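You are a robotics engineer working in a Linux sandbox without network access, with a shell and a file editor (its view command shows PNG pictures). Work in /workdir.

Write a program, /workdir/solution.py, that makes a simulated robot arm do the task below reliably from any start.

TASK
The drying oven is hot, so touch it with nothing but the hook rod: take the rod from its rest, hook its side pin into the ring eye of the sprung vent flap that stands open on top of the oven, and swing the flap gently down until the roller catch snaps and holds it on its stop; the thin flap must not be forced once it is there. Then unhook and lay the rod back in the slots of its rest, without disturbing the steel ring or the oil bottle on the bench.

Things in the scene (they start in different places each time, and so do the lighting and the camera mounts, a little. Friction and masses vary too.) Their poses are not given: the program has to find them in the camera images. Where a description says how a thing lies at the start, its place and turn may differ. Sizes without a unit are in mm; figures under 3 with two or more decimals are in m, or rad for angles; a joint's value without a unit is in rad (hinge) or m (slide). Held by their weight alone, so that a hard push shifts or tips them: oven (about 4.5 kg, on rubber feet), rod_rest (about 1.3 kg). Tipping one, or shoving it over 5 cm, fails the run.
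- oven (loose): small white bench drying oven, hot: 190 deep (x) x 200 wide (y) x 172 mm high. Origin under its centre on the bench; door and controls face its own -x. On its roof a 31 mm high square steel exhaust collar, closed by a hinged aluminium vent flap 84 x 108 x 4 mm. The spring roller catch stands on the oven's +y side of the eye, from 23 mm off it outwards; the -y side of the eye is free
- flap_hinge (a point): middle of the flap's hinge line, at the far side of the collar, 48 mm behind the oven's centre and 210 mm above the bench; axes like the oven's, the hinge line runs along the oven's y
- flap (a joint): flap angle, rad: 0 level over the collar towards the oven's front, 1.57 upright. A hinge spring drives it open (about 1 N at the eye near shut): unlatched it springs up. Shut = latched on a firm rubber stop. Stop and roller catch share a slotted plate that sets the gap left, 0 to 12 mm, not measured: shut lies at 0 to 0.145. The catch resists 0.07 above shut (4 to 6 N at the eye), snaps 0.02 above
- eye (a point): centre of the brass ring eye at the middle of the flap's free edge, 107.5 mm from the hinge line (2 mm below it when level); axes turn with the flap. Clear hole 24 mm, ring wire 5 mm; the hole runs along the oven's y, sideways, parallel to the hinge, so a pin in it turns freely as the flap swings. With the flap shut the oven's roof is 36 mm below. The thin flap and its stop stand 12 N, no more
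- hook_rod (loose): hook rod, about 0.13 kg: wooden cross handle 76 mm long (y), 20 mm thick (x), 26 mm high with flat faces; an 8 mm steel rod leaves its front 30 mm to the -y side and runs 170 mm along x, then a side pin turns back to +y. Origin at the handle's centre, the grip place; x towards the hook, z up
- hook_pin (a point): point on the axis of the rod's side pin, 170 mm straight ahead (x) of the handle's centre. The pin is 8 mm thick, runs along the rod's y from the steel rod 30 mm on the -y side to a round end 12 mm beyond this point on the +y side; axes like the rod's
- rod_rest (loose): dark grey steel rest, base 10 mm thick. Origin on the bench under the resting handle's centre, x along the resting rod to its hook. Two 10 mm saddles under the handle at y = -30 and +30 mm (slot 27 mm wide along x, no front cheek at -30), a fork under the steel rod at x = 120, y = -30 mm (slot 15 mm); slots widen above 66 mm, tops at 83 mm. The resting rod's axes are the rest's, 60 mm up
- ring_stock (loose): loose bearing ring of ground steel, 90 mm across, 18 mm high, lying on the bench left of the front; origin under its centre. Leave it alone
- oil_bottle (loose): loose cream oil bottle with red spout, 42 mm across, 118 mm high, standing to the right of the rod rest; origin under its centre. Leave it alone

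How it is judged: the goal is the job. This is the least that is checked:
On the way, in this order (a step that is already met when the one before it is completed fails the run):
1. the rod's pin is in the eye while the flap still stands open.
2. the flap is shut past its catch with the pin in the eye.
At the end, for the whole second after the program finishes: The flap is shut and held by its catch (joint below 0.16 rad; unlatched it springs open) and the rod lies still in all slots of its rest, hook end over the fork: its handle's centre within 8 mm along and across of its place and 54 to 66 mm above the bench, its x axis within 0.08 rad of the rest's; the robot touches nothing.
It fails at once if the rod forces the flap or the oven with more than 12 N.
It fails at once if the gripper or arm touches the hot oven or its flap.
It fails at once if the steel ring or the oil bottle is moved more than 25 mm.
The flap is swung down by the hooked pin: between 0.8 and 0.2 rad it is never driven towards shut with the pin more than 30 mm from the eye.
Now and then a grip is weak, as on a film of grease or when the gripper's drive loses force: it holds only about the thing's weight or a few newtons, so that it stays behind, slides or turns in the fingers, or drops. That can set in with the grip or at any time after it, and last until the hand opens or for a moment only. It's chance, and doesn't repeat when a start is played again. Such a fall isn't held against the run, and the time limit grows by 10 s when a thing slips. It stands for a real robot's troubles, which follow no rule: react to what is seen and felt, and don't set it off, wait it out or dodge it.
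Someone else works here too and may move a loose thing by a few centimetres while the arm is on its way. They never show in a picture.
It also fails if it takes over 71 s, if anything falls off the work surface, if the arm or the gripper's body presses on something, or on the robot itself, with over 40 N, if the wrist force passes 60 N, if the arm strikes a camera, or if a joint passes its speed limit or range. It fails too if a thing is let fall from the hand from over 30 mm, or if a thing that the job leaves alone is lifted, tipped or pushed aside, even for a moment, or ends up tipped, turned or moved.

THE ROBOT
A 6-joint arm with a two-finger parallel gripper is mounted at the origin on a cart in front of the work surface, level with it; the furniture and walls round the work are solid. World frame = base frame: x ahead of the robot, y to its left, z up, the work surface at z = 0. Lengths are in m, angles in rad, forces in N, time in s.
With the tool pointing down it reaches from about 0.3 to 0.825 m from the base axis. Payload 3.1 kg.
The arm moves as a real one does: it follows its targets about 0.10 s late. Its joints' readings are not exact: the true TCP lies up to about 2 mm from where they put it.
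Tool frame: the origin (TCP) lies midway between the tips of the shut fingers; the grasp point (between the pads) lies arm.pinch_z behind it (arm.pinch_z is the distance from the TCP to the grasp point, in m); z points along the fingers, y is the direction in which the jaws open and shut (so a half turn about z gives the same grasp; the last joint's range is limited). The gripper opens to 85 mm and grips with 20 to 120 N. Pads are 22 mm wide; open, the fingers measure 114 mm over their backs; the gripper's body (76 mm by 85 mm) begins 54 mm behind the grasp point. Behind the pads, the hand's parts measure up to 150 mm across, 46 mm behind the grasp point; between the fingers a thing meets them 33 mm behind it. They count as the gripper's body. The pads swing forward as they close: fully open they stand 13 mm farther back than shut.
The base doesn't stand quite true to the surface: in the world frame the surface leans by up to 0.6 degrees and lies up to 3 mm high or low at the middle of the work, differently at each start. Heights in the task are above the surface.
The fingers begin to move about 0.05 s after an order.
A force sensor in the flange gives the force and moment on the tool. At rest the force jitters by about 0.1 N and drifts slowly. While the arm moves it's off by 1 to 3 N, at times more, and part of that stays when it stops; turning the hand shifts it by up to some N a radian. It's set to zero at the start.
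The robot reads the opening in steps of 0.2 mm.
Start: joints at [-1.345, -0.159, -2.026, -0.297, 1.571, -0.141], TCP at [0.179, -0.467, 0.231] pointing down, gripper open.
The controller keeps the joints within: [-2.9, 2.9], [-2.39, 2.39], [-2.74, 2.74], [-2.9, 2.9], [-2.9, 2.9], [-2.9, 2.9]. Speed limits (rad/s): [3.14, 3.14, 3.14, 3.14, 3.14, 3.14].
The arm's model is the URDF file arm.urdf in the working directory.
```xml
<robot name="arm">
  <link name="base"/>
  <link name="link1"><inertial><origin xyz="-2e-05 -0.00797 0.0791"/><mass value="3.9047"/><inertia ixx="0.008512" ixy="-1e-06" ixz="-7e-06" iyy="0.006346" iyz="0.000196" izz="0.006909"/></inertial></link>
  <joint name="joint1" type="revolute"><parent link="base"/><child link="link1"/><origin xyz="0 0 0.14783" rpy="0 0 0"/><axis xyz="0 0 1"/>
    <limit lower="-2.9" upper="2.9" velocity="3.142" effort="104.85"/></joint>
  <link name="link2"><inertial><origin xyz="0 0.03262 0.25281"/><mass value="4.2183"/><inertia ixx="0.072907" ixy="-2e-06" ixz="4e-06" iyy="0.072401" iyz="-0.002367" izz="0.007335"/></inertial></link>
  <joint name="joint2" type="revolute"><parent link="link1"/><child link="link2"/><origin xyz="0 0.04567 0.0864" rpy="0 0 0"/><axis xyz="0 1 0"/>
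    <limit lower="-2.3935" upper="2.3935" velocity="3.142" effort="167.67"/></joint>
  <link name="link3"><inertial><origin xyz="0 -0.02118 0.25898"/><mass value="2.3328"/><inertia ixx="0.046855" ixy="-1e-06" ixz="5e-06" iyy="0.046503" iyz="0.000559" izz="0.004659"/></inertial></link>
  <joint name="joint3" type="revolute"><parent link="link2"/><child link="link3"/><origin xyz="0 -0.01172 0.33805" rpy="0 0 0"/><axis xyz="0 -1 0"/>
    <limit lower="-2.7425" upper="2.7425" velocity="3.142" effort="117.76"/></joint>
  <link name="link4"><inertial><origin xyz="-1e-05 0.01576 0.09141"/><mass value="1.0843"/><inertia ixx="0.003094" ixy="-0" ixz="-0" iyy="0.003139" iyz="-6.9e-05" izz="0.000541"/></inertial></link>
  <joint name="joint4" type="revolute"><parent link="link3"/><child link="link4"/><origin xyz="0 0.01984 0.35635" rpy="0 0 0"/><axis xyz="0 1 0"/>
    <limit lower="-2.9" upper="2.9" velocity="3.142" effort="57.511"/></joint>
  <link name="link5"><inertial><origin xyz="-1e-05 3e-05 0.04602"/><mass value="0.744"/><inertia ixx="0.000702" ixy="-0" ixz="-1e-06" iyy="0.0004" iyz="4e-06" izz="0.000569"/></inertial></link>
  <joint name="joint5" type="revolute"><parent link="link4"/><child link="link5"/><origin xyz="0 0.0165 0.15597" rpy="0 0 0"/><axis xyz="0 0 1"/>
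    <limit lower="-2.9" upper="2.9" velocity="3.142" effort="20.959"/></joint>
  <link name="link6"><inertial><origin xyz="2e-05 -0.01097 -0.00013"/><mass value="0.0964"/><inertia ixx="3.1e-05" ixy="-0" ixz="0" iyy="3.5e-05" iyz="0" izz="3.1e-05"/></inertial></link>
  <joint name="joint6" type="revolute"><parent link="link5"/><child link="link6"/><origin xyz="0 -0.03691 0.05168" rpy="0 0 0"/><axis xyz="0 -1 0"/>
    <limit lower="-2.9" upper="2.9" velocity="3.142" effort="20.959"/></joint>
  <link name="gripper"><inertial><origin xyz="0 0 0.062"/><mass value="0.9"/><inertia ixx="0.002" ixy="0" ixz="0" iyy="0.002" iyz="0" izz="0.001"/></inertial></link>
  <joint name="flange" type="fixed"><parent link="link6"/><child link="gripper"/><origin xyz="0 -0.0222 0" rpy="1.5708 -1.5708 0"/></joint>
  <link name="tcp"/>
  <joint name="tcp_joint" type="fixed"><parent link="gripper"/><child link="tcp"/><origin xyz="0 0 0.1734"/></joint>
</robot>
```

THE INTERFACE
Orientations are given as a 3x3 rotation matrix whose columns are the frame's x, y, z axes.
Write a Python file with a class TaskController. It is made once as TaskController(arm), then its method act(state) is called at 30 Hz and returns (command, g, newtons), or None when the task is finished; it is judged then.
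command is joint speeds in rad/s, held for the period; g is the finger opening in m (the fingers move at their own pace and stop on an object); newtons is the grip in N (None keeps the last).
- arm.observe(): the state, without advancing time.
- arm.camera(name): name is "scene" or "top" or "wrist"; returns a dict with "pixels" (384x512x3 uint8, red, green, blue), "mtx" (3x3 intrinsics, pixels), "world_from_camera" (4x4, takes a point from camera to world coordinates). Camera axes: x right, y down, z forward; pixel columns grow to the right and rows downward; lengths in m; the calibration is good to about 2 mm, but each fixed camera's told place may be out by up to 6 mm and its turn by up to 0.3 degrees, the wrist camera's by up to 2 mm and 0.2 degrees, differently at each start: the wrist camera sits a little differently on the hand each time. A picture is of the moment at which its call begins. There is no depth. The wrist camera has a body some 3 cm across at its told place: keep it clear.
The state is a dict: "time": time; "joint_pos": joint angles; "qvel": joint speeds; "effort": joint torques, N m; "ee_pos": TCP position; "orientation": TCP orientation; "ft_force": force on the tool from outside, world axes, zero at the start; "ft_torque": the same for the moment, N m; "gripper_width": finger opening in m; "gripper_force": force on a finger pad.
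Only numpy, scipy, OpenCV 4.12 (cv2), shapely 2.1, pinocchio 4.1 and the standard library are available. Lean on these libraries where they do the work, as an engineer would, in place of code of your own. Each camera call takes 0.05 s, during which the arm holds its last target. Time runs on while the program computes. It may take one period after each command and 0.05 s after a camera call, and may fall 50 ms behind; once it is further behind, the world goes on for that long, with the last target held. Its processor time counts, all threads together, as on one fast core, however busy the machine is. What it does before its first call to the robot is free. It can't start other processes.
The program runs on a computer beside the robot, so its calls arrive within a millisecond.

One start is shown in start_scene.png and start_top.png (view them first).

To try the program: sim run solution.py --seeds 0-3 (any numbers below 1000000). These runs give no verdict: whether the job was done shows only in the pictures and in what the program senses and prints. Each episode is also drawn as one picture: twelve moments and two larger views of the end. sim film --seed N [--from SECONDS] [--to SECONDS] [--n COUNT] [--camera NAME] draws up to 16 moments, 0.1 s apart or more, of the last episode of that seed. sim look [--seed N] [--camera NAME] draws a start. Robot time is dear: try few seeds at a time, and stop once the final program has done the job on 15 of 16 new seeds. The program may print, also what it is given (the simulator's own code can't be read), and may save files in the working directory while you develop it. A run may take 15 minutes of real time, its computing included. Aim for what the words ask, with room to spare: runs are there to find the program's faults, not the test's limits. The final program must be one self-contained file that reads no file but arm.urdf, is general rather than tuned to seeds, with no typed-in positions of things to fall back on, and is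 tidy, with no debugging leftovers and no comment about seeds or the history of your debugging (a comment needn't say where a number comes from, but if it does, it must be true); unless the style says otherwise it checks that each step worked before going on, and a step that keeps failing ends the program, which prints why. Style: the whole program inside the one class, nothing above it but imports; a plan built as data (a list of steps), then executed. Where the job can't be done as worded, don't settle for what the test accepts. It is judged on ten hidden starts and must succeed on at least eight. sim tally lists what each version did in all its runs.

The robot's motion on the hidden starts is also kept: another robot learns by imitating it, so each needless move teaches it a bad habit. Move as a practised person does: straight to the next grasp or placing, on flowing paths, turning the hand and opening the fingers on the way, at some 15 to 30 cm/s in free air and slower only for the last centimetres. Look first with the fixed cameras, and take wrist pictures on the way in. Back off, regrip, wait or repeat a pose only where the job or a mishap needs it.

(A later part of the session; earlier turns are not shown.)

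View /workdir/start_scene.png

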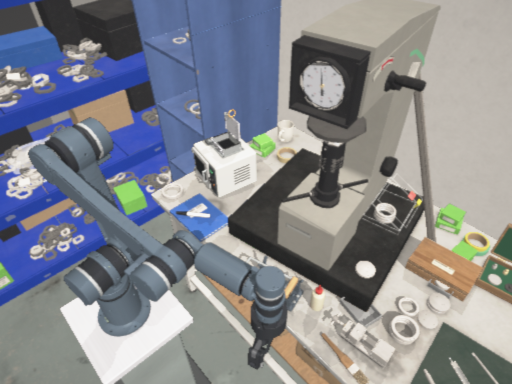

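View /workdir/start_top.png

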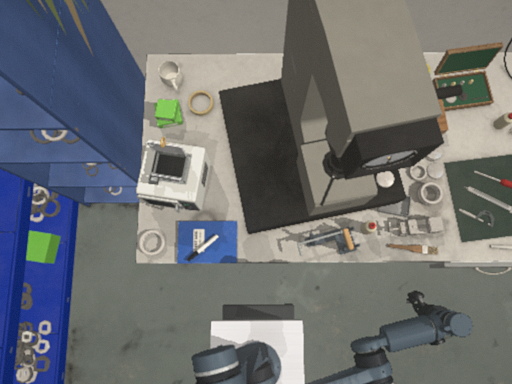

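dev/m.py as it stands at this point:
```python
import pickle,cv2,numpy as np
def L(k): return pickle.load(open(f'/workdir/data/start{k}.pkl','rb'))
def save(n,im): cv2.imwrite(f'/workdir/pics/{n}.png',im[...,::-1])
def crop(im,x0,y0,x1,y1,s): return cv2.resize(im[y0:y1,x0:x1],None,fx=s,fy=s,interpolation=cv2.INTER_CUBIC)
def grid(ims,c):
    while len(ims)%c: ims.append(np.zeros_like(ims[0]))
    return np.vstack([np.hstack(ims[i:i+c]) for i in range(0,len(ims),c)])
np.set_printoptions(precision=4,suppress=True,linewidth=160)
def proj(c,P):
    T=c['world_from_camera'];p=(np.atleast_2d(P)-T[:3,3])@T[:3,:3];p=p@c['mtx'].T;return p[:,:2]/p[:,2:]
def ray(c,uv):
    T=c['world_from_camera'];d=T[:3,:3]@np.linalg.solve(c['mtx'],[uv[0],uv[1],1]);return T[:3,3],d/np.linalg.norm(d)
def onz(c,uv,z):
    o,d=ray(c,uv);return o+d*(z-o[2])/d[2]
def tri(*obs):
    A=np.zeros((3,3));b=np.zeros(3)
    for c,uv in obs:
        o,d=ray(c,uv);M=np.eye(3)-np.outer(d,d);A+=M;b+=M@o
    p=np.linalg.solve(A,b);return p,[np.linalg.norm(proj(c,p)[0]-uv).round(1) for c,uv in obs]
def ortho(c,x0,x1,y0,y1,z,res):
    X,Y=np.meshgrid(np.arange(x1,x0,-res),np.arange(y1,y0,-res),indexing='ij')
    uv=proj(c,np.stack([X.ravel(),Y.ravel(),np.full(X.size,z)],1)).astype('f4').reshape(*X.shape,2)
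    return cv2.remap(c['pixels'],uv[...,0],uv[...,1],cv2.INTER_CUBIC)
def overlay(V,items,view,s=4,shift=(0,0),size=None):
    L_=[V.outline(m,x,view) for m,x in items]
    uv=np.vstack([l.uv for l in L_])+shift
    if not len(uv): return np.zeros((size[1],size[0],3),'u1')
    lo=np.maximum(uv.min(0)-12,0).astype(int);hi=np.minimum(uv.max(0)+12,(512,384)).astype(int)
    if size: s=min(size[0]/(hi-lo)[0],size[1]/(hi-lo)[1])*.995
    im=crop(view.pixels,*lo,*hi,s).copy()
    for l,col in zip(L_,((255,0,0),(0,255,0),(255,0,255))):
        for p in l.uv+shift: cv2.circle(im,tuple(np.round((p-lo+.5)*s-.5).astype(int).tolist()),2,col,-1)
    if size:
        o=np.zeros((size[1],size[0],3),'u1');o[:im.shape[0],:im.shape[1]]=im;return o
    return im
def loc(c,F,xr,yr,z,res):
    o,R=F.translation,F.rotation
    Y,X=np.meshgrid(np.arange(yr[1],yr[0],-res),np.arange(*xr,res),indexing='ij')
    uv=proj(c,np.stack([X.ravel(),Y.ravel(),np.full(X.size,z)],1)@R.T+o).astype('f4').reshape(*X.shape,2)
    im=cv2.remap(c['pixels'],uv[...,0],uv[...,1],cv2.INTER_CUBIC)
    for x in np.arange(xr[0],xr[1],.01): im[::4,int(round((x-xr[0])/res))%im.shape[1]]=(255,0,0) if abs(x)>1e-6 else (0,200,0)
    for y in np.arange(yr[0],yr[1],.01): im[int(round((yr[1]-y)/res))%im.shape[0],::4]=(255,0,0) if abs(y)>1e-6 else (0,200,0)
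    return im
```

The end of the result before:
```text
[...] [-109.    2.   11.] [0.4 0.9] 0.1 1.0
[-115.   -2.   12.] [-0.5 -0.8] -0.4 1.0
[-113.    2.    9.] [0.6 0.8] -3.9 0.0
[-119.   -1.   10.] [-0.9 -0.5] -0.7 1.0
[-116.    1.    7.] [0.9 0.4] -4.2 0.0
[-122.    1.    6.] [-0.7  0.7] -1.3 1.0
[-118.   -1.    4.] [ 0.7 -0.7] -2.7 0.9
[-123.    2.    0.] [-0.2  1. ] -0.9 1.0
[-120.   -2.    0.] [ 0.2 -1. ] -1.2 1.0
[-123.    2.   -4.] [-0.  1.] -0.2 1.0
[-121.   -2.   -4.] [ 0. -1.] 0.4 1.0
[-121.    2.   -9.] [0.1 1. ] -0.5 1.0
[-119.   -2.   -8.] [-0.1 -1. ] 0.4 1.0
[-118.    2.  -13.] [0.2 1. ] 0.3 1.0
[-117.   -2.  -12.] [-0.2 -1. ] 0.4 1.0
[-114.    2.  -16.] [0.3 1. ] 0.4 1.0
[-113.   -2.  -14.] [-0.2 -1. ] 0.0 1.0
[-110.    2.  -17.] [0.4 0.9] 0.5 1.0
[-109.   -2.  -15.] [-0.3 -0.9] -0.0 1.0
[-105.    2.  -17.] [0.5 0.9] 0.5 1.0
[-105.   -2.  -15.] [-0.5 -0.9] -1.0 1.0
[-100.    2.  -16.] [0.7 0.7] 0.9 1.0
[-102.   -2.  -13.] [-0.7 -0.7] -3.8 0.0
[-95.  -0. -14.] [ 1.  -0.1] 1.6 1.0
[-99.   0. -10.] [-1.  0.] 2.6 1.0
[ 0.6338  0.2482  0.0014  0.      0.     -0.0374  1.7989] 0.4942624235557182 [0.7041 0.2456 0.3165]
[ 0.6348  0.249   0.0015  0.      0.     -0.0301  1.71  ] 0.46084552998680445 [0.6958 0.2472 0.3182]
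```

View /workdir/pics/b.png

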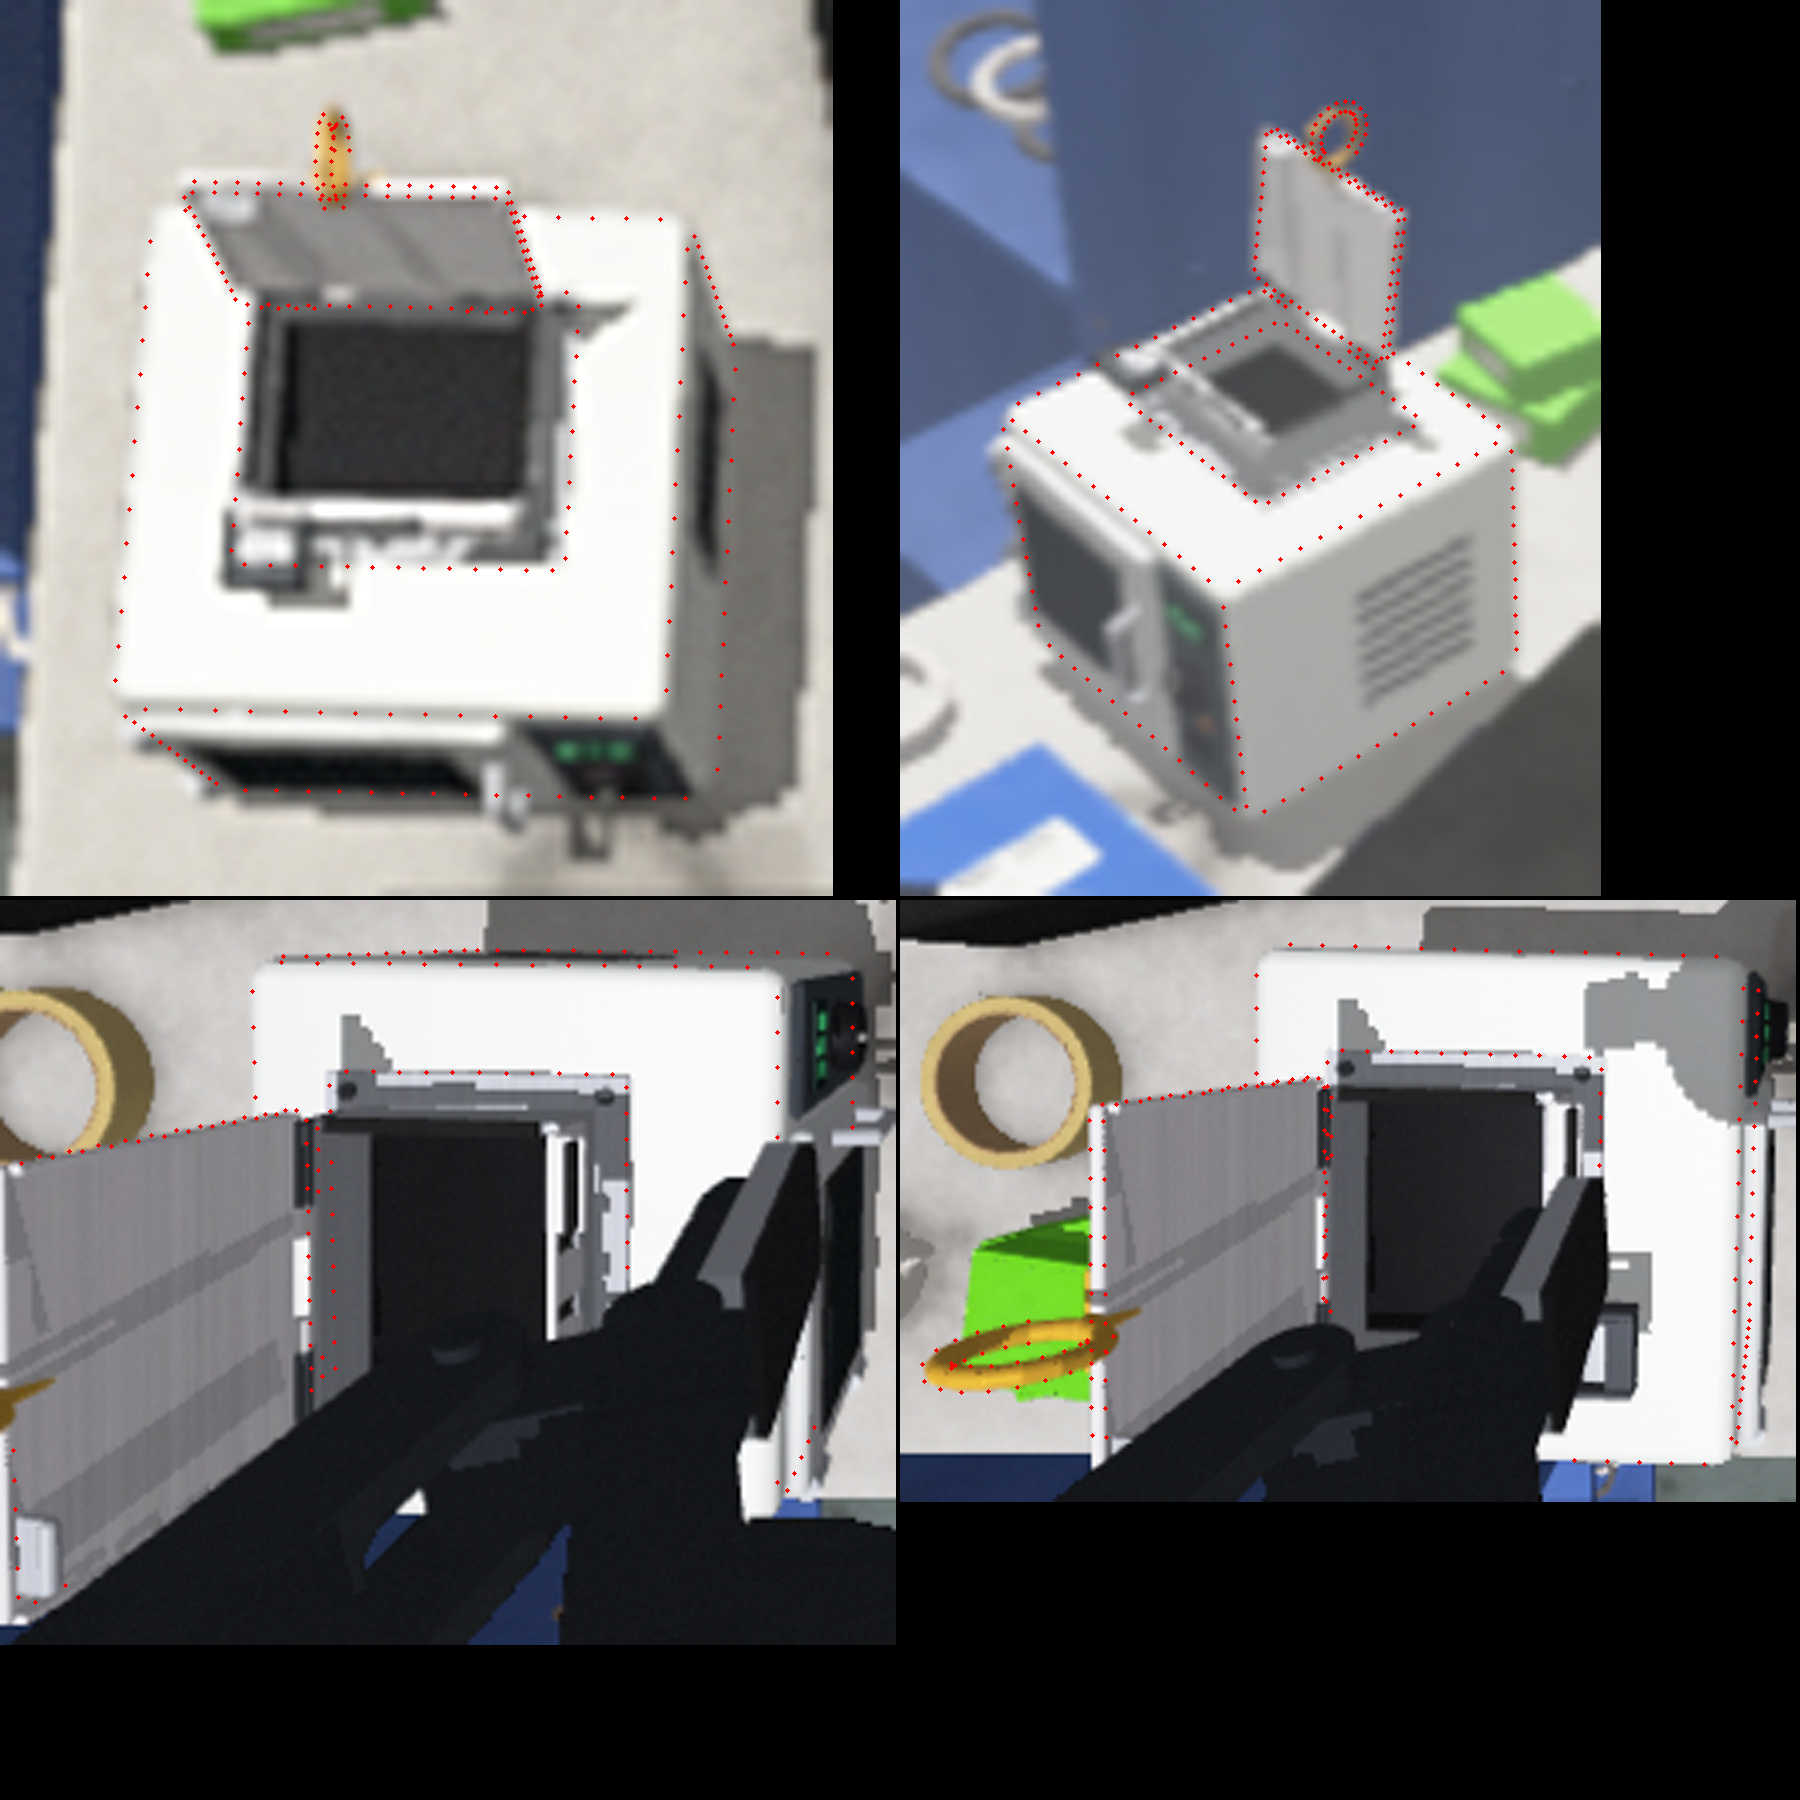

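```bash
cd /workdir; cat > solution.py <<'E'
from collections import Counter, deque
from types import SimpleNamespace

import cv2
import numpy as np
import pinocchio as pin
from scipy.spatial.transform import Rotation


class TaskController:
    """Shuts the oven's vent flap with the hook rod and lays the rod back in its rest.

    Things are found by fitting edge models to the pictures. A thing's pose is the vector
    (x, y, z, roll, pitch, yaw, flap angle). The "hand" frame is the frame of a rod that is
    held exactly as intended; `in_hand` is where the rod is seen to sit in that frame.
    """

    DT = 1 / 30
    START_JOINTS = np.array([-1.345, -0.159, -2.026, -0.297, 1.571, -0.141])
    GREY, WARM = 0, 1                             # image channels: brightness, wood-or-brass colour

    HINGE = np.array([0.048, 0.0, 0.210])         # in the oven's frame
    EYE = np.array([-0.1075, 0.0, -0.002])        # in the flap's frame
    PIN = np.array([0.170, 0.0, 0.0])             # in the rod's frame
    REST_HEIGHT = 0.060
    EYE_PLAY = 0.008                              # of the pin, from the middle of the eye

    LEAN = np.radians(15)                         # about the jaw axis: keeps the wrist camera off the furniture
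    OPEN = 0.038
    GRIP_FORCE = 100.0
    FAST, NEAR, SLOW, CREEP = 0.27, 0.14, 0.06, 0.014
    TRIES = 4

    def __init__(self, arm):
        cv2.setNumThreads(1)
        self.arm = arm
        self.robot = pin.buildModelFromUrdf("arm.urdf")
        self.robot_data = self.robot.createData()
        self.tcp = self.robot.getFrameId("tcp")
        axes = pin.rpy.rpyToMatrix(-self.LEAN, 0, 0) @ np.array([[0, -1, 0], [-1, 0, 0], [0, 0, -1.0]])
        self.tcp_in_hand = pin.SE3(axes, np.array([0, -0.001, 0.003]) + axes[:, 2] * arm.pinch_z)
        self.smoothing = np.hanning(13)[1:-1] / np.hanning(13).sum()
        self.opening = self.OPEN
        self.in_hand = np.zeros(7)
        self.build_models()
        self.job = None

        # A step returns nothing when its check has passed, or (what is wrong, step to go on with).
        self.plan = [
            ("survey", self.survey),
            ("reach", self.reach),
            ("grip", self.grip),
            ("lift", self.lift),
            ("carry", self.carry),
            ("hook", self.hook),
            ("swing", self.swing),
            ("latch", self.latch),
            ("unhook", self.unhook),
            ("bring back", self.bring_back),
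            ("lay", self.lay),
            ("let go", self.let_go),
        ]

    # ------------------------------------------------------------------ execution

    def act(self, state):
        self.state = state
        if self.job is None:
            self.joints = self.START_JOINTS.copy()
            pin.framesForwardKinematics(self.robot, self.robot_data, self.joints)
            self.lead = self.robot_data.oMf[self.tcp] * self.tcp_in_hand.inverse()
            self.trail = deque([self.lead] * len(self.smoothing), len(self.smoothing))
            self.job = self.execute()
        try:
            next(self.job)
        except StopIteration:
            return None
        self.trail.append(self.lead)
        speeds = (self.solve_joints(self.smoothed(), self.joints) - self.joints) / self.DT
        speeds /= max(1.0, np.abs(speeds).max() / 2.2)
        self.joints = self.joints + speeds * self.DT
        return speeds, self.opening, self.GRIP_FORCE

    def execute(self):
        names, failures, index = [name for name, _ in self.plan], Counter(), 0
        while index < len(self.plan):
            name, step = self.plan[index]
            trouble = yield from step()
            if trouble is None:
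                index += 1
                continue
            why, resume = trouble
            failures[name] += 1
            if resume is None or failures[name] >= self.TRIES:
                print(f"Giving up at '{name}': {why}.")
                yield from self.settle()
                return
            print(f"{self.state['time']:.1f} s, '{name}': {why}; going on with '{resume}'.")
            index = names.index(resume)
        print("Done: the flap is latched and the rod lies in its rest.")

    # ------------------------------------------------------------------ steps

    def survey(self):
        """Find the rod and the oven with the fixed cameras."""
        views = [self.look("top"), self.look("scene")]
        self.rod, self.oven = self.find_rod(views), self.find_oven(views)
        if self.rod is None or self.oven is None:
            yield
            return "the rod or the oven is not to be seen", "survey"

    def reach(self):
        """Fly to the handle, correcting the aim with the wrist camera on the way down."""
        def over(height):
            return self.frame(self.rod) * self.shift(0, 0, height)

        yield from self.move(over(0.11), self.FAST)
        for height, speed in ((0.075, self.NEAR), (0.035, self.NEAR)):
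            yield from self.move(over(height), speed)
            view = self.look("wrist")
            rod = self.track(self.rod_model, self.rod, [view], self.ON_BENCH, 0.5)
            if rod is None:
                return "the rod is not where it was", "survey"
            moved, self.rod = np.linalg.norm(rod[:2] - self.rod[:2]), rod
            if moved > 0.015:
                yield from self.move(over(0.06), self.NEAR)
        self.rest = self.track(self.rest_model, self.rod - [0, 0, self.REST_HEIGHT, 0, 0, 0, 0], [view], self.ON_BENCH, 0.3)
        yield from self.move(over(0.02), self.SLOW * 1.5)
        yield from self.move(over(0), self.SLOW)
        yield from self.wait(0.25)

    def grip(self):
        self.opening = 0.0
        for _ in range(40):
            yield
            if self.state["gripper_force"] > 0.6 * self.GRIP_FORCE:
                break
        yield from self.wait(0.1)
        if not 0.016 < self.state["gripper_width"] < 0.024:
            return "the fingers did not close on the handle", None

    def lift(self):
        yield from self.move(self.shift(0, 0, 0.03) * self.lead, self.NEAR)
        yield from self.move(self.shift(0, 0, 0.04) * self.lead, self.FAST)
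        if not self.see_grip(self.look("wrist")):
            return "the rod did not come along", None

    def carry(self):
        """Bring the pin above and beside the eye, from where the wrist camera sees the flap."""
        goal = self.hooked(self.oven[6], side=-0.032, up=0.07, back=-0.005)
        yield from self.move(self.between(self.lead, goal), self.FAST)
        yield from self.move(goal, self.FAST)
        yield from self.wait(0.2)
        wrist = self.look("wrist")
        if not self.see_grip(wrist):
            return "the rod is lost", None
        oven = self.track(self.oven_model, self.oven, [wrist, self.look("top"), self.look("scene")], self.OVEN_SPREAD, 0.4)
        if oven is None:
            return "the oven is not where it was", None
        self.oven = oven

    def hook(self):
        angle = self.oven[6]
        yield from self.move(self.hooked(angle, side=-0.028, up=0.012), self.NEAR)
        yield from self.move(self.hooked(angle, side=-0.026), self.SLOW)
        yield from self.move(self.hooked(angle), self.SLOW)
        yield from self.wait(0.1)

    def swing(self):
        for angle in np.linspace(self.oven[6], 0.24, 30)[1:]:
            yield from self.move(self.hooked(angle), 0.12)

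    def latch(self):
        angle = 0.24
        for _ in range(12):
            angle -= self.CREEP * self.DT / 0.1075
            self.lead = self.hooked(angle)
            yield
        zero, peak = self.wrench(), 0
        while angle > -0.13:
            angle -= self.CREEP * self.DT / 0.1075
            self.lead = self.hooked(angle)
            yield
            push = self.pin_push(zero)
            peak = max(peak, push)
            if push > 7.5 or (peak > 3 and push < peak - 2):
                break
        self.halt()
        self.angle = angle
        yield from self.wait(0.3)

    def unhook(self):
        angle = self.angle + 0.1
        yield from self.move(self.hooked(angle), self.SLOW)
        yield from self.move(self.hooked(angle, side=-0.026), self.SLOW)
        yield from self.move(self.hooked(angle, side=-0.03, up=0.05, back=0.02), self.NEAR)

    def bring_back(self):
        goal = self.laid(0.11)
        yield from self.move(self.between(goal, self.lead), self.FAST)
        yield from self.move(goal, self.FAST)
        yield from self.move(self.laid(0.06), self.NEAR)
        view = self.look("wrist")
        if not self.see_grip(view):
            return "the rod is lost", None
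        rest = self.track(self.rest_model, self.rest, [view], self.ON_BENCH, 0.3)
        if rest is None:
            return "the rest is not where it was", None
        self.rest = rest

    def lay(self):
        yield from self.move(self.laid(0.025), self.NEAR)
        yield from self.move(self.laid(0.0), self.SLOW)
        yield from self.wait(0.4)

    def let_go(self):
        self.opening = self.OPEN
        yield from self.wait(0.3)
        yield from self.move(self.shift(0, 0, 0.08) * self.lead, self.NEAR)
        yield from self.settle()
        self.track(self.rod_model, self.rod, [self.look("wrist")], self.ON_BENCH, 0.5)

    # ------------------------------------------------------------------ hand poses

    @staticmethod
    def shift(x, y, z):
        return pin.SE3(np.eye(3), np.array([x, y, z], float))

    @staticmethod
    def frame(pose):
        return pin.SE3(pin.rpy.rpyToMatrix(*pose[3:6]), np.array(pose[:3]))

    def flap_frame(self, pose):
        return self.frame(pose) * pin.SE3(pin.rpy.rpyToMatrix(0, pose[6], 0), self.HINGE)

    def hooked(self, angle, side=0.003, up=0.0, back=0.0):
        """Hand pose that holds the rod level with its pin at the eye of a flap at this angle."""
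        eye = self.HINGE + pin.rpy.rpyToMatrix(0, angle, 0) @ self.EYE
        return self.frame(self.oven) * self.shift(*(eye - self.PIN + [-back, side, up])) * self.frame(self.in_hand).inverse()

    def laid(self, height):
        """Hand pose that holds the rod this high over its place in the rest."""
        return self.frame(self.rest) * self.shift(0, 0, self.REST_HEIGHT + height) * self.frame(self.in_hand).inverse()

    @staticmethod
    def between(low, high):
        """Way point between the rest and the oven: height is gained before the hook turns out over the bench."""
        turn = pin.log3(high.rotation @ low.rotation.T)
        return pin.SE3(pin.exp3(0.4 * turn) @ low.rotation,
                       low.translation + np.array([0.1, 0.5, 0.75]) * (high.translation - low.translation))

    # ------------------------------------------------------------------ motion

    def move(self, goal, speed):
        """Lead the hand straight to a pose; smoothing in act() rounds the corners between moves."""
        start = self.lead
        way, turn = goal.translation - start.translation, pin.log3(goal.rotation @ start.rotation.T)
        count = max(1, round(max(np.linalg.norm(way) / speed, np.linalg.norm(turn) / 1.0) / self.DT))
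        for share in np.arange(1, count + 1) / count:
            self.lead = pin.SE3(pin.exp3(share * turn) @ start.rotation, start.translation + share * way)
            yield

    def wait(self, seconds):
        for _ in range(round(seconds / self.DT)):
            yield

    def settle(self):
        yield from self.wait(0.45)

    def halt(self):
        """Drop the motion that is still in the smoothing filter."""
        self.lead = self.smoothed()
        self.trail.extend([self.lead] * len(self.trail))

    def smoothed(self):
        turn = Rotation.from_matrix([pose.rotation for pose in self.trail]).mean(self.smoothing)
        return pin.SE3(turn.as_matrix(), self.smoothing @ np.array([pose.translation for pose in self.trail]))

    def solve_joints(self, hand, joints):
        goal = hand * self.tcp_in_hand
        low, high = self.robot.lowerPositionLimit + 0.02, self.robot.upperPositionLimit - 0.02
        for _ in range(4):
            pin.framesForwardKinematics(self.robot, self.robot_data, joints)
            error = pin.log6(self.robot_data.oMf[self.tcp].actInv(goal)).vector
            jac = pin.computeFrameJacobian(self.robot, self.robot_data, joints, self.tcp)
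            joints = np.clip(joints + np.linalg.solve(jac.T @ jac + 1e-5 * np.eye(6), jac.T @ error), low, high)
        return joints

    def hand(self, state=None):
        state = state or self.state
        return pin.SE3(state["orientation"], state["ee_pos"]) * self.tcp_in_hand.inverse()

    def wrench(self):
        """Force and moment on the tool, in the hand's axes."""
        axes = self.hand().rotation
        return np.r_[self.state["ft_force"] @ axes, self.state["ft_torque"] @ axes]

    def pin_push(self, zero):
        """Upward force on the pin, from the moment it makes about the wrist."""
        return -(self.wrench() - zero)[4] / self.PIN[0]

    # ------------------------------------------------------------------ finding things

    ON_BENCH = np.array([0.02, 0.02, 0.003, 0, 0, 0.2, 0])        # how far each pose value may be off
    OVEN_SPREAD = np.array([0.02, 0.02, 0.003, 0, 0, 0.2, 0.2])
    GRIP_SPREAD = np.array([0.002, 0.01, 0.005, 0.1, 0.01, 0.02, 0])

    def find_rod(self, views):
        found = []
        for point in self.warm_spots(views[0], self.REST_HEIGHT + 0.01, 50, 300):
            starts = [np.r_[point[:2], self.REST_HEIGHT, 0, 0, yaw, 0] for yaw in np.arange(-np.pi, np.pi, 0.1)]
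            found += self.search(self.rod_model, starts, views[0], 0.004, 0.004)
        return self.best_fit(self.rod_model, found, views[:1], self.ON_BENCH, 0.45)

    def find_oven(self, views):
        found, upright = [], np.array([0, 0, 0, 0, 0, 0, 1.6])
        eye = self.flap_frame(upright).act(self.EYE)
        for point in self.warm_spots(views[0], eye[2], 8, 70):
            u, v = self.project(views[1], point).astype(int)
            if views[1].planes[self.WARM][max(v - 7, 0):v + 8, max(u - 7, 0):u + 8].max(initial=0) > 20:
                starts = [np.r_[point - pin.rpy.rpyToMatrix(0, 0, yaw) @ eye, 0, 0, yaw, upright[6]]
                          for yaw in np.arange(-np.pi, np.pi, 0.1)]
                found += self.search(self.oven_model, starts, views[0], 0.02, 0.005)
        return self.best_fit(self.oven_model, found, views, self.OVEN_SPREAD, 0.42)

    def warm_spots(self, view, height, smallest, largest):
        """Centres, taken at this height, of the wood or brass coloured patches within the arm's reach."""
        warm = view.planes[self.WARM]
        ground = cv2.morphologyEx(np.maximum(warm, 0), cv2.MORPH_OPEN, np.ones((15, 15), np.uint8))
        _, _, stats, centres = cv2.connectedComponentsWithStats((warm - ground > 32).astype(np.uint8))
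        for area, centre in zip(stats[1:, cv2.CC_STAT_AREA], centres[1:]):
            ray = view.pose.rotation @ np.linalg.solve(view.mtx, [*centre, 1])
            point = view.pose.translation + ray * (height - view.pose.translation[2]) / ray[2]
            if smallest <= area <= largest and point[0] > 0 and 0.3 < np.hypot(*point[:2]) < 0.9:
                yield point

    def track(self, model, pose, views, spread, enough):
        """Refine a pose; if the thing is not seen there, search the surroundings for it."""
        fitted, quality = self.fit(model, pose, views, spread, (10, 7, 5, 3, 2, 2))
        if quality >= enough + 0.15:
            return fitted
        starts = [pose + [0, 0, 0, 0, 0, turn, 0] for turn in np.arange(-0.3, 0.31, 0.06)]
        found = self.search(model, starts, views[0], 0.055, 0.005)
        return self.best_fit(model, found + [(np.inf, fitted)], views, spread, enough)

    def see_grip(self, view):
        """Measure how the rod sits in the hand, and hide it in the view from later fits."""
        local = SimpleNamespace(**{**vars(view), "pose": view.hand.inverse() * view.pose})
        pose, quality = self.fit(self.rod_model, self.in_hand, [local], self.GRIP_SPREAD, (12, 8, 5, 3, 2, 2), np.zeros(7))
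        if quality < 0.4:
            return False
        self.in_hand = pose
        for corners in self.rod_blocks:
            uv = self.project(local, self.place(pose, corners, np.zeros(len(corners), bool)))
            cv2.fillConvexPoly(view.hidden, cv2.convexHull(uv.clip(-2000, 2000).astype(np.int32)), 1)
        return True

    # ------------------------------------------------------------------ edge models (sizes in mm)

    def build_models(self):
        self.rod_model = self.join(
            self.box((-10, -38, -13), (10, 38, 13), 4, rounding=6, channel=self.WARM, sign=1),
            self.tube((22, -30, 0), (165, -30, 0), 4, 7),
            self.tube((170, -24, 0), (170, 8, 0), 4, 4))
        self.rod_blocks = [np.array(np.meshgrid(*spans)).reshape(3, -1).T / 1e3 for spans in (
            ((-12, 12), (-40, 40), (-13, 13)), ((10, 175), (-37, -23), (-4, 4)))]
        self.rest_model = self.join(
            self.box((-30, -42, 0), (30, 42, 10), 5, sign=-1),
            self.box((20, -46, 0), (135, -14, 11), 6, sign=-1),
            self.box((-20, 24, 10), (20, 36, 80), np.inf),
            self.box((-20, -36, 10), (14, -24, 50), np.inf),
            self.box((114, -44, 10), (126, -16, 70), np.inf))
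        ring = [self.EYE * 1e3 + 14.5 * np.array([np.cos(a), 0, np.sin(a)]) for a in np.linspace(0.6, 2 * np.pi - 0.6, 21)]
        self.oven_model = self.join(
            self.box((-95, -100, 10), (95, 100, 172), 12, rounding=7, creases=True),
            self.box((-106, -42, 10), (-94, 98, 164), np.inf),
            self.box((-40, -60, 172), (64, 60, 174), 9, sign=-1),
            self.box((-28, -48, 172), (46, 48, 203), np.inf),
            self.tube((48, -50, 210), (48, -23, 210), 3, 5, sign=-1),
            self.tube((48, 25, 210), (48, 50, 210), 3, 5, sign=-1),
            self.box((-88, -54, -4), (-4, 54, 0), 7, creases=True, hinged=True),
            *[self.tube(a, b, 2.5, 5, channel=self.WARM, sign=1, hinged=True) for a, b in zip(ring, ring[1:])])

    @staticmethod
    def box(low, high, step, rounding=0, channel=0, sign=0, creases=False, hinged=False):
        """Points along a box's edges, and the box as a solid that hides what is behind it.

        sign is 1 if the channel is higher inside the outline, -1 if lower, 0 if it may be either.
        """
        low, high, axes, rows = np.array(low, float), np.array(high, float), np.eye(3), []
        middle, half = (low + high) / 2, (high - low) / 2 - rounding
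        for k in range(3):
            i, j, count = (k + 1) % 3, (k + 2) % 3, int(2 * half[k] / step)
            for a in (axes[i], -axes[i]):
                for b in (axes[j], -axes[j]):
                    for s in (np.arange(count) + 0.5) / max(count, 1) * 2 - 1:
                        point = middle + half * (a + b + s * axes[k])
                        rows.append([*point / 1e3, *axes[k], *a, *b, rounding / 1e3, 0, channel, sign, creases, hinged])
        return rows, [[*middle / 1e3, *(half + 0.6 * rounding - 0.3) / 1e3, hinged]]

    @staticmethod
    def tube(start, end, radius, step, channel=0, sign=0, hinged=False):
        """Points along both sides of a round bar."""
        start, along = np.array(start, float), np.subtract(end, start)
        count = max(1, int(np.linalg.norm(along) / step))
        return [[*(start + along * (k + 0.5) / count) / 1e3, *along / np.linalg.norm(along), *np.zeros(6),
                 radius / 1e3, side, channel, sign, False, hinged] for k in range(count) for side in (1, -1)], []

    @staticmethod
    def join(*parts):
        e = np.array([row for rows, _ in parts for row in rows], float)
        return SimpleNamespace(point=e[:, 0:3], along=e[:, 3:6], face_a=e[:, 6:9], face_b=e[:, 9:12], radius=e[:, 12],
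                               side=e[:, 13], channel=e[:, 14].astype(int), sign=e[:, 15], crease=e[:, 16] > 0,
                               hinged=e[:, 17] > 0, solids=np.array([s for _, solids in parts for s in solids], float))

    # ------------------------------------------------------------------ fitting models to pictures

    def look(self, name):
        hand = self.hand(self.arm.observe())
        shot = self.arm.camera(name)
        r, g, b = cv2.split(cv2.GaussianBlur(shot["pixels"].astype(np.float32), (3, 3), 0.6))
        planes = [(r + g + b) / 3, r - b - 2 * np.maximum(g - r, 0)]
        hidden = np.zeros(r.shape, np.uint8)
        if name == "wrist":
            # The black fingers reach into the picture from its lower edge.
            dark = (planes[self.GREY] < 42).astype(np.uint8)
            dark[:228] = 0
            _, labels = cv2.connectedComponents(dark)
            if dark[-1, 256]:
                hidden = cv2.dilate((labels == labels[-1, 256]).astype(np.uint8), np.ones((7, 7), np.uint8))
        return SimpleNamespace(name=name, planes=planes, hidden=hidden, mtx=shot["mtx"], hand=hand,
                               pose=pin.SE3(shot["world_from_camera"]), fields={})

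    @staticmethod
    def project(view, points):
        p = (points - view.pose.translation) @ view.pose.rotation @ view.mtx.T
        return p[..., :2] / np.maximum(p[..., 2:], 1e-3)

    def place(self, pose, points, hinged, vectors=False):
        placed = np.empty_like(points)
        for chosen, frame_of in ((~hinged, self.frame), (hinged, self.flap_frame)):
            if chosen.any():
                frame = frame_of(pose)
                placed[chosen] = points[chosen] @ frame.rotation.T + (0 if vectors else frame.translation)
        return placed

    def outline(self, model, pose, view):
        """The model's points that should show as edges in the view, with their outward image normals."""
        frames = self.frame(pose), self.flap_frame(pose)
        lens = np.array([frame.actInv(view.pose.translation) for frame in frames])
        sight = lens[model.hinged.astype(int)] - model.point
        sight /= np.linalg.norm(sight, axis=1, keepdims=True)
        across = np.cross(model.along, sight)
        broadside = np.linalg.norm(across, axis=1)
        across /= broadside[:, None] + 1e-9
        a, b = (model.face_a * sight).sum(1) > 0, (model.face_b * sight).sum(1) > 0
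        corner = (model.face_a + model.face_b) / np.sqrt(2)
        across *= np.where(model.side != 0, model.side, np.sign((across * corner).sum(1)))[:, None]
        crease = a & b & model.crease
        chosen = np.flatnonzero(((a != b) | crease | (model.side != 0)) & (broadside > 0.25))
        points = (model.point + model.radius[:, None] * np.where(crease[:, None], corner, across))[chosen]
        hinged = model.hinged[chosen]
        world = self.place(pose, points, hinged)
        uv = self.project(view, world)
        keep = ((uv > 3) & (uv < (508, 380))).all(1)
        keep[keep] = view.hidden[uv[keep, 1].astype(int), uv[keep, 0].astype(int)] == 0
        for solid in model.solids:
            k = int(solid[6])
            start = (world - frames[k].translation) @ frames[k].rotation - solid[:3]
            ray = lens[k] - solid[:3] - start + 1e-9
            t0, t1 = (-solid[3:6] - start) / ray, (solid[3:6] - start) / ray
            keep &= np.minimum(t0, t1).max(1).clip(0) > np.maximum(t0, t1).min(1)
        tangent, outward = (self.project(view, world + 1e-3 * self.place(pose, way[chosen], hinged, True)) - uv
                            for way in (model.along, across))
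        normal = tangent[:, ::-1] * [1, -1]
        normal *= (np.sign((normal * outward).sum(1)) / (np.linalg.norm(normal, axis=1) + 1e-9))[:, None]
        return SimpleNamespace(point=points[keep], world=world[keep], hinged=hinged[keep], uv=uv[keep], normal=normal[keep],
                               channel=model.channel[chosen][keep], sign=model.sign[chosen][keep])

    @staticmethod
    def edge_offsets(view, line, shift, reach):
        """Distance along each normal to the best edge in the picture, and how far that edge is trusted."""
        steps = np.arange(-reach - 1.0, reach + 1.1, 0.5)
        at = ((line.uv + shift)[:, None] + steps[:, None] * line.normal[:, None]).astype(np.float32)
        grey, warm = (cv2.remap(p, at, None, cv2.INTER_LINEAR, borderMode=cv2.BORDER_REPLICATE) for p in view.planes)
        profile = np.where(line.channel[:, None] == 0, grey, warm)
        fall = profile[:, :-2] - profile[:, 2:]
        fall = np.where(line.sign[:, None] == 0, np.abs(fall), fall * line.sign[:, None]).clip(0)
        before, mid, after = fall[:, :-2], fall[:, 1:-1], fall[:, 2:]
        merit = np.where((mid >= before) & (mid > after) & (mid > 5), mid / (mid + 25), 0)
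        best = np.argmax(merit * np.exp(-(steps[2:-2] / reach) ** 2), 1)
        pick = np.arange(len(best)), best
        fine = 0.25 * (after[pick] - before[pick]) / np.maximum(2 * mid[pick] - before[pick] - after[pick], 1e-3)
        return steps[2:-2][best] + fine.clip(-0.25, 0.25), np.minimum(2 * merit[pick], 1)

    def fit(self, model, pose, views, spread, reaches, prior=None):
        """Robust Gauss-Newton fit. Returns the pose and the share of the outline that lies on edges.

        The first view fixes the place; the others may be shifted, as their calibration is a little out.
        """
        pose, free = np.array(pose, float), np.flatnonzero(spread)
        prior, count = (pose.copy() if prior is None else prior), len(free)
        stiffness = np.r_[spread[free], 1e-3, 1e-3, [3.0] * (2 * len(views) - 2)] ** -2.0
        shifts = np.zeros((len(views), 2))
        for reach in reaches:
            rows, errors, trusts = [], [], []
            for k, view in enumerate(views):
                line = self.outline(model, pose, view)
                if len(line.uv) == 0:
                    continue
                error, trust = self.edge_offsets(view, line, shifts[k], reach if view.name == "wrist" else min(reach, 4))
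                jac = np.zeros((len(error), len(stiffness)))
                for column, i in enumerate(free):
                    moved = self.place(pose + 1e-5 * np.eye(7)[i], line.point, line.hinged)
                    jac[:, column] = ((self.project(view, moved) - line.uv) * line.normal).sum(1) / 1e-5
                jac[:, count + 2 * k:count + 2 * k + 2] = line.normal
                rows.append(jac)
                errors.append(error)
                trusts.append(trust)
            if not rows:
                return pose, 0.0
            jac, error, trust = np.vstack(rows), np.concatenate(errors), np.concatenate(trusts)
            step = np.zeros(len(stiffness))
            for _ in range(4):
                weight = trust / (1 + ((error - jac @ step) / (0.4 * reach)) ** 2) ** 2
                step = np.linalg.solve(jac.T @ (weight[:, None] * jac) + np.diag(stiffness),
                                       jac.T @ (weight * error) + stiffness * np.r_[(prior - pose)[free], -shifts.ravel()])
            pose[free] += step[:count]
            shifts += step[count:].reshape(-1, 2)
        return pose, (trust * (np.abs(error - jac @ step) < 0.9)).sum() / max(len(trust), 30)

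    def edge_fields(self, view):
        """Blurred edge directions as complex numbers: grey, warm, and grey regardless of sign."""
        if not view.fields:
            for key, plane in enumerate(view.planes):
                slope = (cv2.Sobel(plane, -1, 1, 0) + 1j * cv2.Sobel(plane, -1, 0, 1)) / -8
                view.fields[key] = slope / (np.abs(slope) + 8)
            view.fields[2] = view.fields[0] ** 2 / (np.abs(view.fields[0]) + 1e-6)
            blur = 2.5 if view.name == "wrist" else 0.9
            view.fields["all"] = np.array([cv2.GaussianBlur(view.fields[k].astype(np.complex64)[..., None].view(np.float32),
                                                            (0, 0), blur).view(np.complex64)[..., 0] for k in range(3)])
        return view.fields["all"]

    def search(self, model, starts, view, span, step):
        """Slide each start pose over the bench; returns the best (score, pose) of each."""
        fields, found = self.edge_fields(view), []
        ticks = np.arange(-span, span + step / 2, step)
        offsets = np.array(np.meshgrid(ticks, ticks, [0.0])).reshape(3, -1).T
        for start in starts:
            line = self.outline(model, start, view)
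            if len(line.uv) < 15:
                continue
            uv = np.rint(self.project(view, line.world + offsets[:, None])).astype(int)
            normal = line.normal @ [1, 1j]
            wanted = np.where(line.sign == 0, normal ** 2, normal * line.sign)
            seen = fields[np.where(line.sign == 0, 2, line.channel), uv[..., 1].clip(0, 383), uv[..., 0].clip(0, 511)]
            scores = (seen * wanted.conj()).real.mean(1)
            found.append((scores.max(), start + np.r_[offsets[scores.argmax()], 0, 0, 0, 0]))
        return found

    def best_fit(self, model, found, views, spread, enough):
        """Refine the most promising poses; returns the best, or None if it does not fit well enough."""
        fits = [self.fit(model, pose, views, spread, (6, 4, 3, 2, 2)) for _, pose in sorted(found, key=lambda f: -f[0])[:3]]
        pose, quality = max(fits, key=lambda f: f[1], default=(None, 0))
        return pose if quality >= enough else None
E
cat > dev/wrap.py <<'E'

import pickle as _pk, os as _os, time as _tm
_Base = TaskController
class _Arm:
    def __init__(s, arm, log): s.a=arm; s.log=log; s.pinch_z=arm.pinch_z
    def observe(s): return s.a.observe()
    def camera(s, n):
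        st=s.a.observe(); c=s.a.camera(n); s.log['pics'].append((n,st,c)); return c
class TaskController(_Base):
    def __init__(s, arm):
        s.log=dict(pics=[],ticks=[],fits=[],steps=[]); s.cur=''
        super().__init__(_Arm(arm,s.log))
        np.set_printoptions(precision=4,suppress=True,linewidth=170)
        def w(n,f):
            def g():
                s.cur=n; s.log['steps'].append((s.state['time'],n)); return (yield from f())
            return g
        s.plan=[(p[0],w(p[0],p[1]),*p[2:]) for p in s.plan]
        k=len([f for f in _os.listdir('/workdir/data') if f.startswith('run')]); s.path=f'/workdir/data/run{k}.pkl'; open(s.path,'wb').close(); print(s.path)
        s.last=0
    def fit(s, model, pose, views, *a, **k):
        r=super().fit(model,pose,views,*a,**k)
        n=[x for x,v in vars(s).items() if v is model]
        s.log['fits'].append((s.state['time'],s.cur,n[0] if n else '?',len(s.log['pics']),[v.name for v in views],r[0],r[1],views[0].pose.homogeneous))
        return r
    def act(s, st):
        t=_tm.process_time(); r=super().act(st); t=_tm.process_time()-t
        s.log['ticks'].append((st,s.cur,s.lead.homogeneous,s.joints.copy(),t))
        with open(s.path+'.t','ab') if False else open('/dev/null','ab') as f: pass
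        if r is None or st['time']-s.last>1.0:
            s.last=st['time']
            with open(s.path,'ab') as f:
                _pk.dump({k:list(v) for k,v in s.log.items()},f)
            s.n0=getattr(s,'n0',0)+len(s.log['pics'])
            for v in s.log.values(): v.clear()
        return r
E
sed -i "/dev\/null/d; s/len(s.log\['pics'\]),\[v.name/getattr(s,'n0',0)+len(s.log['pics']),[v.name/" dev/wrap.py
cat >> dev/m.py <<'E'
def R(k):
    out=dict(pics=[],ticks=[],fits=[],steps=[])
    with open(f'/workdir/data/run{k}.pkl','rb') as f:
        while True:
            try: d=pickle.load(f)
            except EOFError: return out
            for n in out: out[n]+=d[n]
def ctl():
    import os,sys; os.chdir('/workdir'); sys.path.insert(0,'/workdir'); sys.dont_write_bytecode=True
    from solution import TaskController
    class A:
        pinch_z=.0187
        def observe(s): return s.st
        def camera(s,n): return s.c
    C=TaskController(A())
    def view(n,st,c):
        C.arm.st=st;C.arm.c=c;v=C.look(n);v.pixels=c['pixels'];return v
    return C,view
E
cat > dev/t6.py <<'E'
from m import *
import time
C,view=ctl()
a=[];b=[]
for k in range(16):
    d=L(k);t=time.process_time();vs=[view(n,d['state'],d[n]) for n in ('top','scene')]
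    r=C.find_rod(vs);t1=time.process_time();o=C.find_oven(vs);t2=time.process_time()
    im=d['top']['pixels'].astype(int);m=(im[...,0]-im[...,1]>90);m[:205]=0;m[:,400:]=0;m[:,300:][:0]=0;m[270:]=0;m[:,:300]=0
    ys,xs=np.nonzero(m);bt=onz(d['top'],(xs.mean(),ys.mean()),.095)
    print(k,r,C.fit(C.rod_model,r,vs[:1],C.ON_BENCH,(2,))[1].round(2),o,C.fit(C.oven_model,o,vs,C.OVEN_SPREAD,(4,2,2))[1].round(2),round(t1-t,2),round(t2-t1,2),C.frame(r).actInv(bt)[:2])
    a.append(overlay(C,[(C.rod_model,r)],vs[0],size=(400,260)));b.append(overlay(C,[(C.oven_model,o)],vs[0],size=(400,400)))
save('a',grid(a,4));save('b',grid(b,4))
E
cd dev; python3 t6.py
```

```text
0 [ 0.4167 -0.1908  0.0604  0.      0.      1.8346  0.    ] 0.92 [ 0.6394  0.2461  0.0011  0.      0.     -0.0266  1.7223] 0.65 0.23 0.28 [-0.1674  0.0582]
1 [ 0.423  -0.2577  0.0598  0.      0.      1.6747  0.    ] 0.83 [ 0.6311  0.2339 -0.0023  0.      0.     -0.0543  1.6027] 0.63 0.2 0.48 [-0.1201 -0.0046]
2 [ 0.4283 -0.2899  0.0598  0.      0.      1.7842  0.    ] 0.81 [ 0.6345  0.2509  0.0011  0.      0.     -0.1458  1.6748] 0.63 0.2 0.31 [-0.0886  0.0334]
3 [ 0.4099 -0.3368  0.0597  0.      0.      1.6908  0.    ] 0.9 [0.6082 0.2566 0.0003 0.     0.     0.1053 1.5232] 0.62 0.18 0.29 [-0.0809 -0.0143]
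4 [ 0.4044 -0.3061  0.0596  0.      0.      1.7633  0.    ] 0.92 [ 0.6291  0.2245  0.0002  0.      0.     -0.0382  1.676 ] 0.64 0.21 0.25 [-0.0887  0.0262]
5 [ 0.4212 -0.3172  0.0598  0.      0.      1.8506  0.    ] 0.84 [0.629  0.303  0.0017 0.     0.     0.097  1.5488] 0.61 0.22 0.28 [-0.0961  0.0182]
6 [ 0.4244 -0.3075  0.0604  0.      0.      1.6947  0.    ] 0.87 [ 0.6447  0.2499  0.0013  0.      0.     -0.0303  1.7894] 0.66 0.21 0.31 [-0.0892 -0.0356]
7 [ 0.4057 -0.1623  0.06    0.      0.      1.7523  0.    ] 0.84 [ 0.6383  0.2966  0.0012  0.      0.     -0.1739  1.5535] 0.64 0.2 0.27 [-0.2361  0.0201]
8 [ 0.4097 -0.2178  0.0606  0.      0.      1.7524  0.    ] 0.9 [0.6211 0.2752 0.0002 0.     0.     0.1656 1.7212] 0.66 0.18 0.46 [-0.1691 -0.0076]
9 [ 0.4191 -0.2097  0.0602  0.      0.      1.8471  0.    ] 0.84 [ 0.6202  0.3163  0.0004  0.      0.     -0.0445  1.6313] 0.62 0.22 0.46 [-0.1577  0.0184]
10 [ 0.4084 -0.2758  0.0603  0.      0.      1.7818  0.    ] 0.89 [ 0.6147  0.2477 -0.0001  0.      0.     -0.0346  1.5138] 0.7 0.19 0.29 [-0.1235  0.0296]
11 [ 0.4291 -0.2647  0.0602  0.      0.      1.7451  0.    ] 0.91 [0.6368 0.2633 0.0005 0.     0.     0.195  1.7017] 0.65 0.19 0.27 [-0.1018  0.0469]
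12 [ 0.4148 -0.3436  0.0602  0.      0.      1.8216  0.    ] 0.86 [ 0.6308  0.2862  0.0011  0.      0.     -0.1187  1.5561] 0.63 0.2 0.5 [-0.084  -0.0454]
13 [ 0.4308 -0.2941  0.0606  0.      0.      1.8479  0.    ] 0.93 [ 0.6698  0.2473  0.0008  0.      0.     -0.1945  1.5139] 0.6 0.2 0.31 [-0.1065  0.0258]
14 [ 0.4136 -0.194   0.0601  0.      0.      1.7776  0.    ] 0.87 [ 0.6606  0.2354  0.0008  0.      0.     -0.0001  1.6605] 0.66 0.26 0.31 [-0.2056  0.0159]
15 [ 0.4305 -0.3324  0.0595  0.      0.      1.847   0.    ] 0.84 [ 0.6194  0.2881  0.0018  0.      0.     -0.2477  1.6494] 0.59 0.25 0.46 [-0.0776 -0.0188]
```

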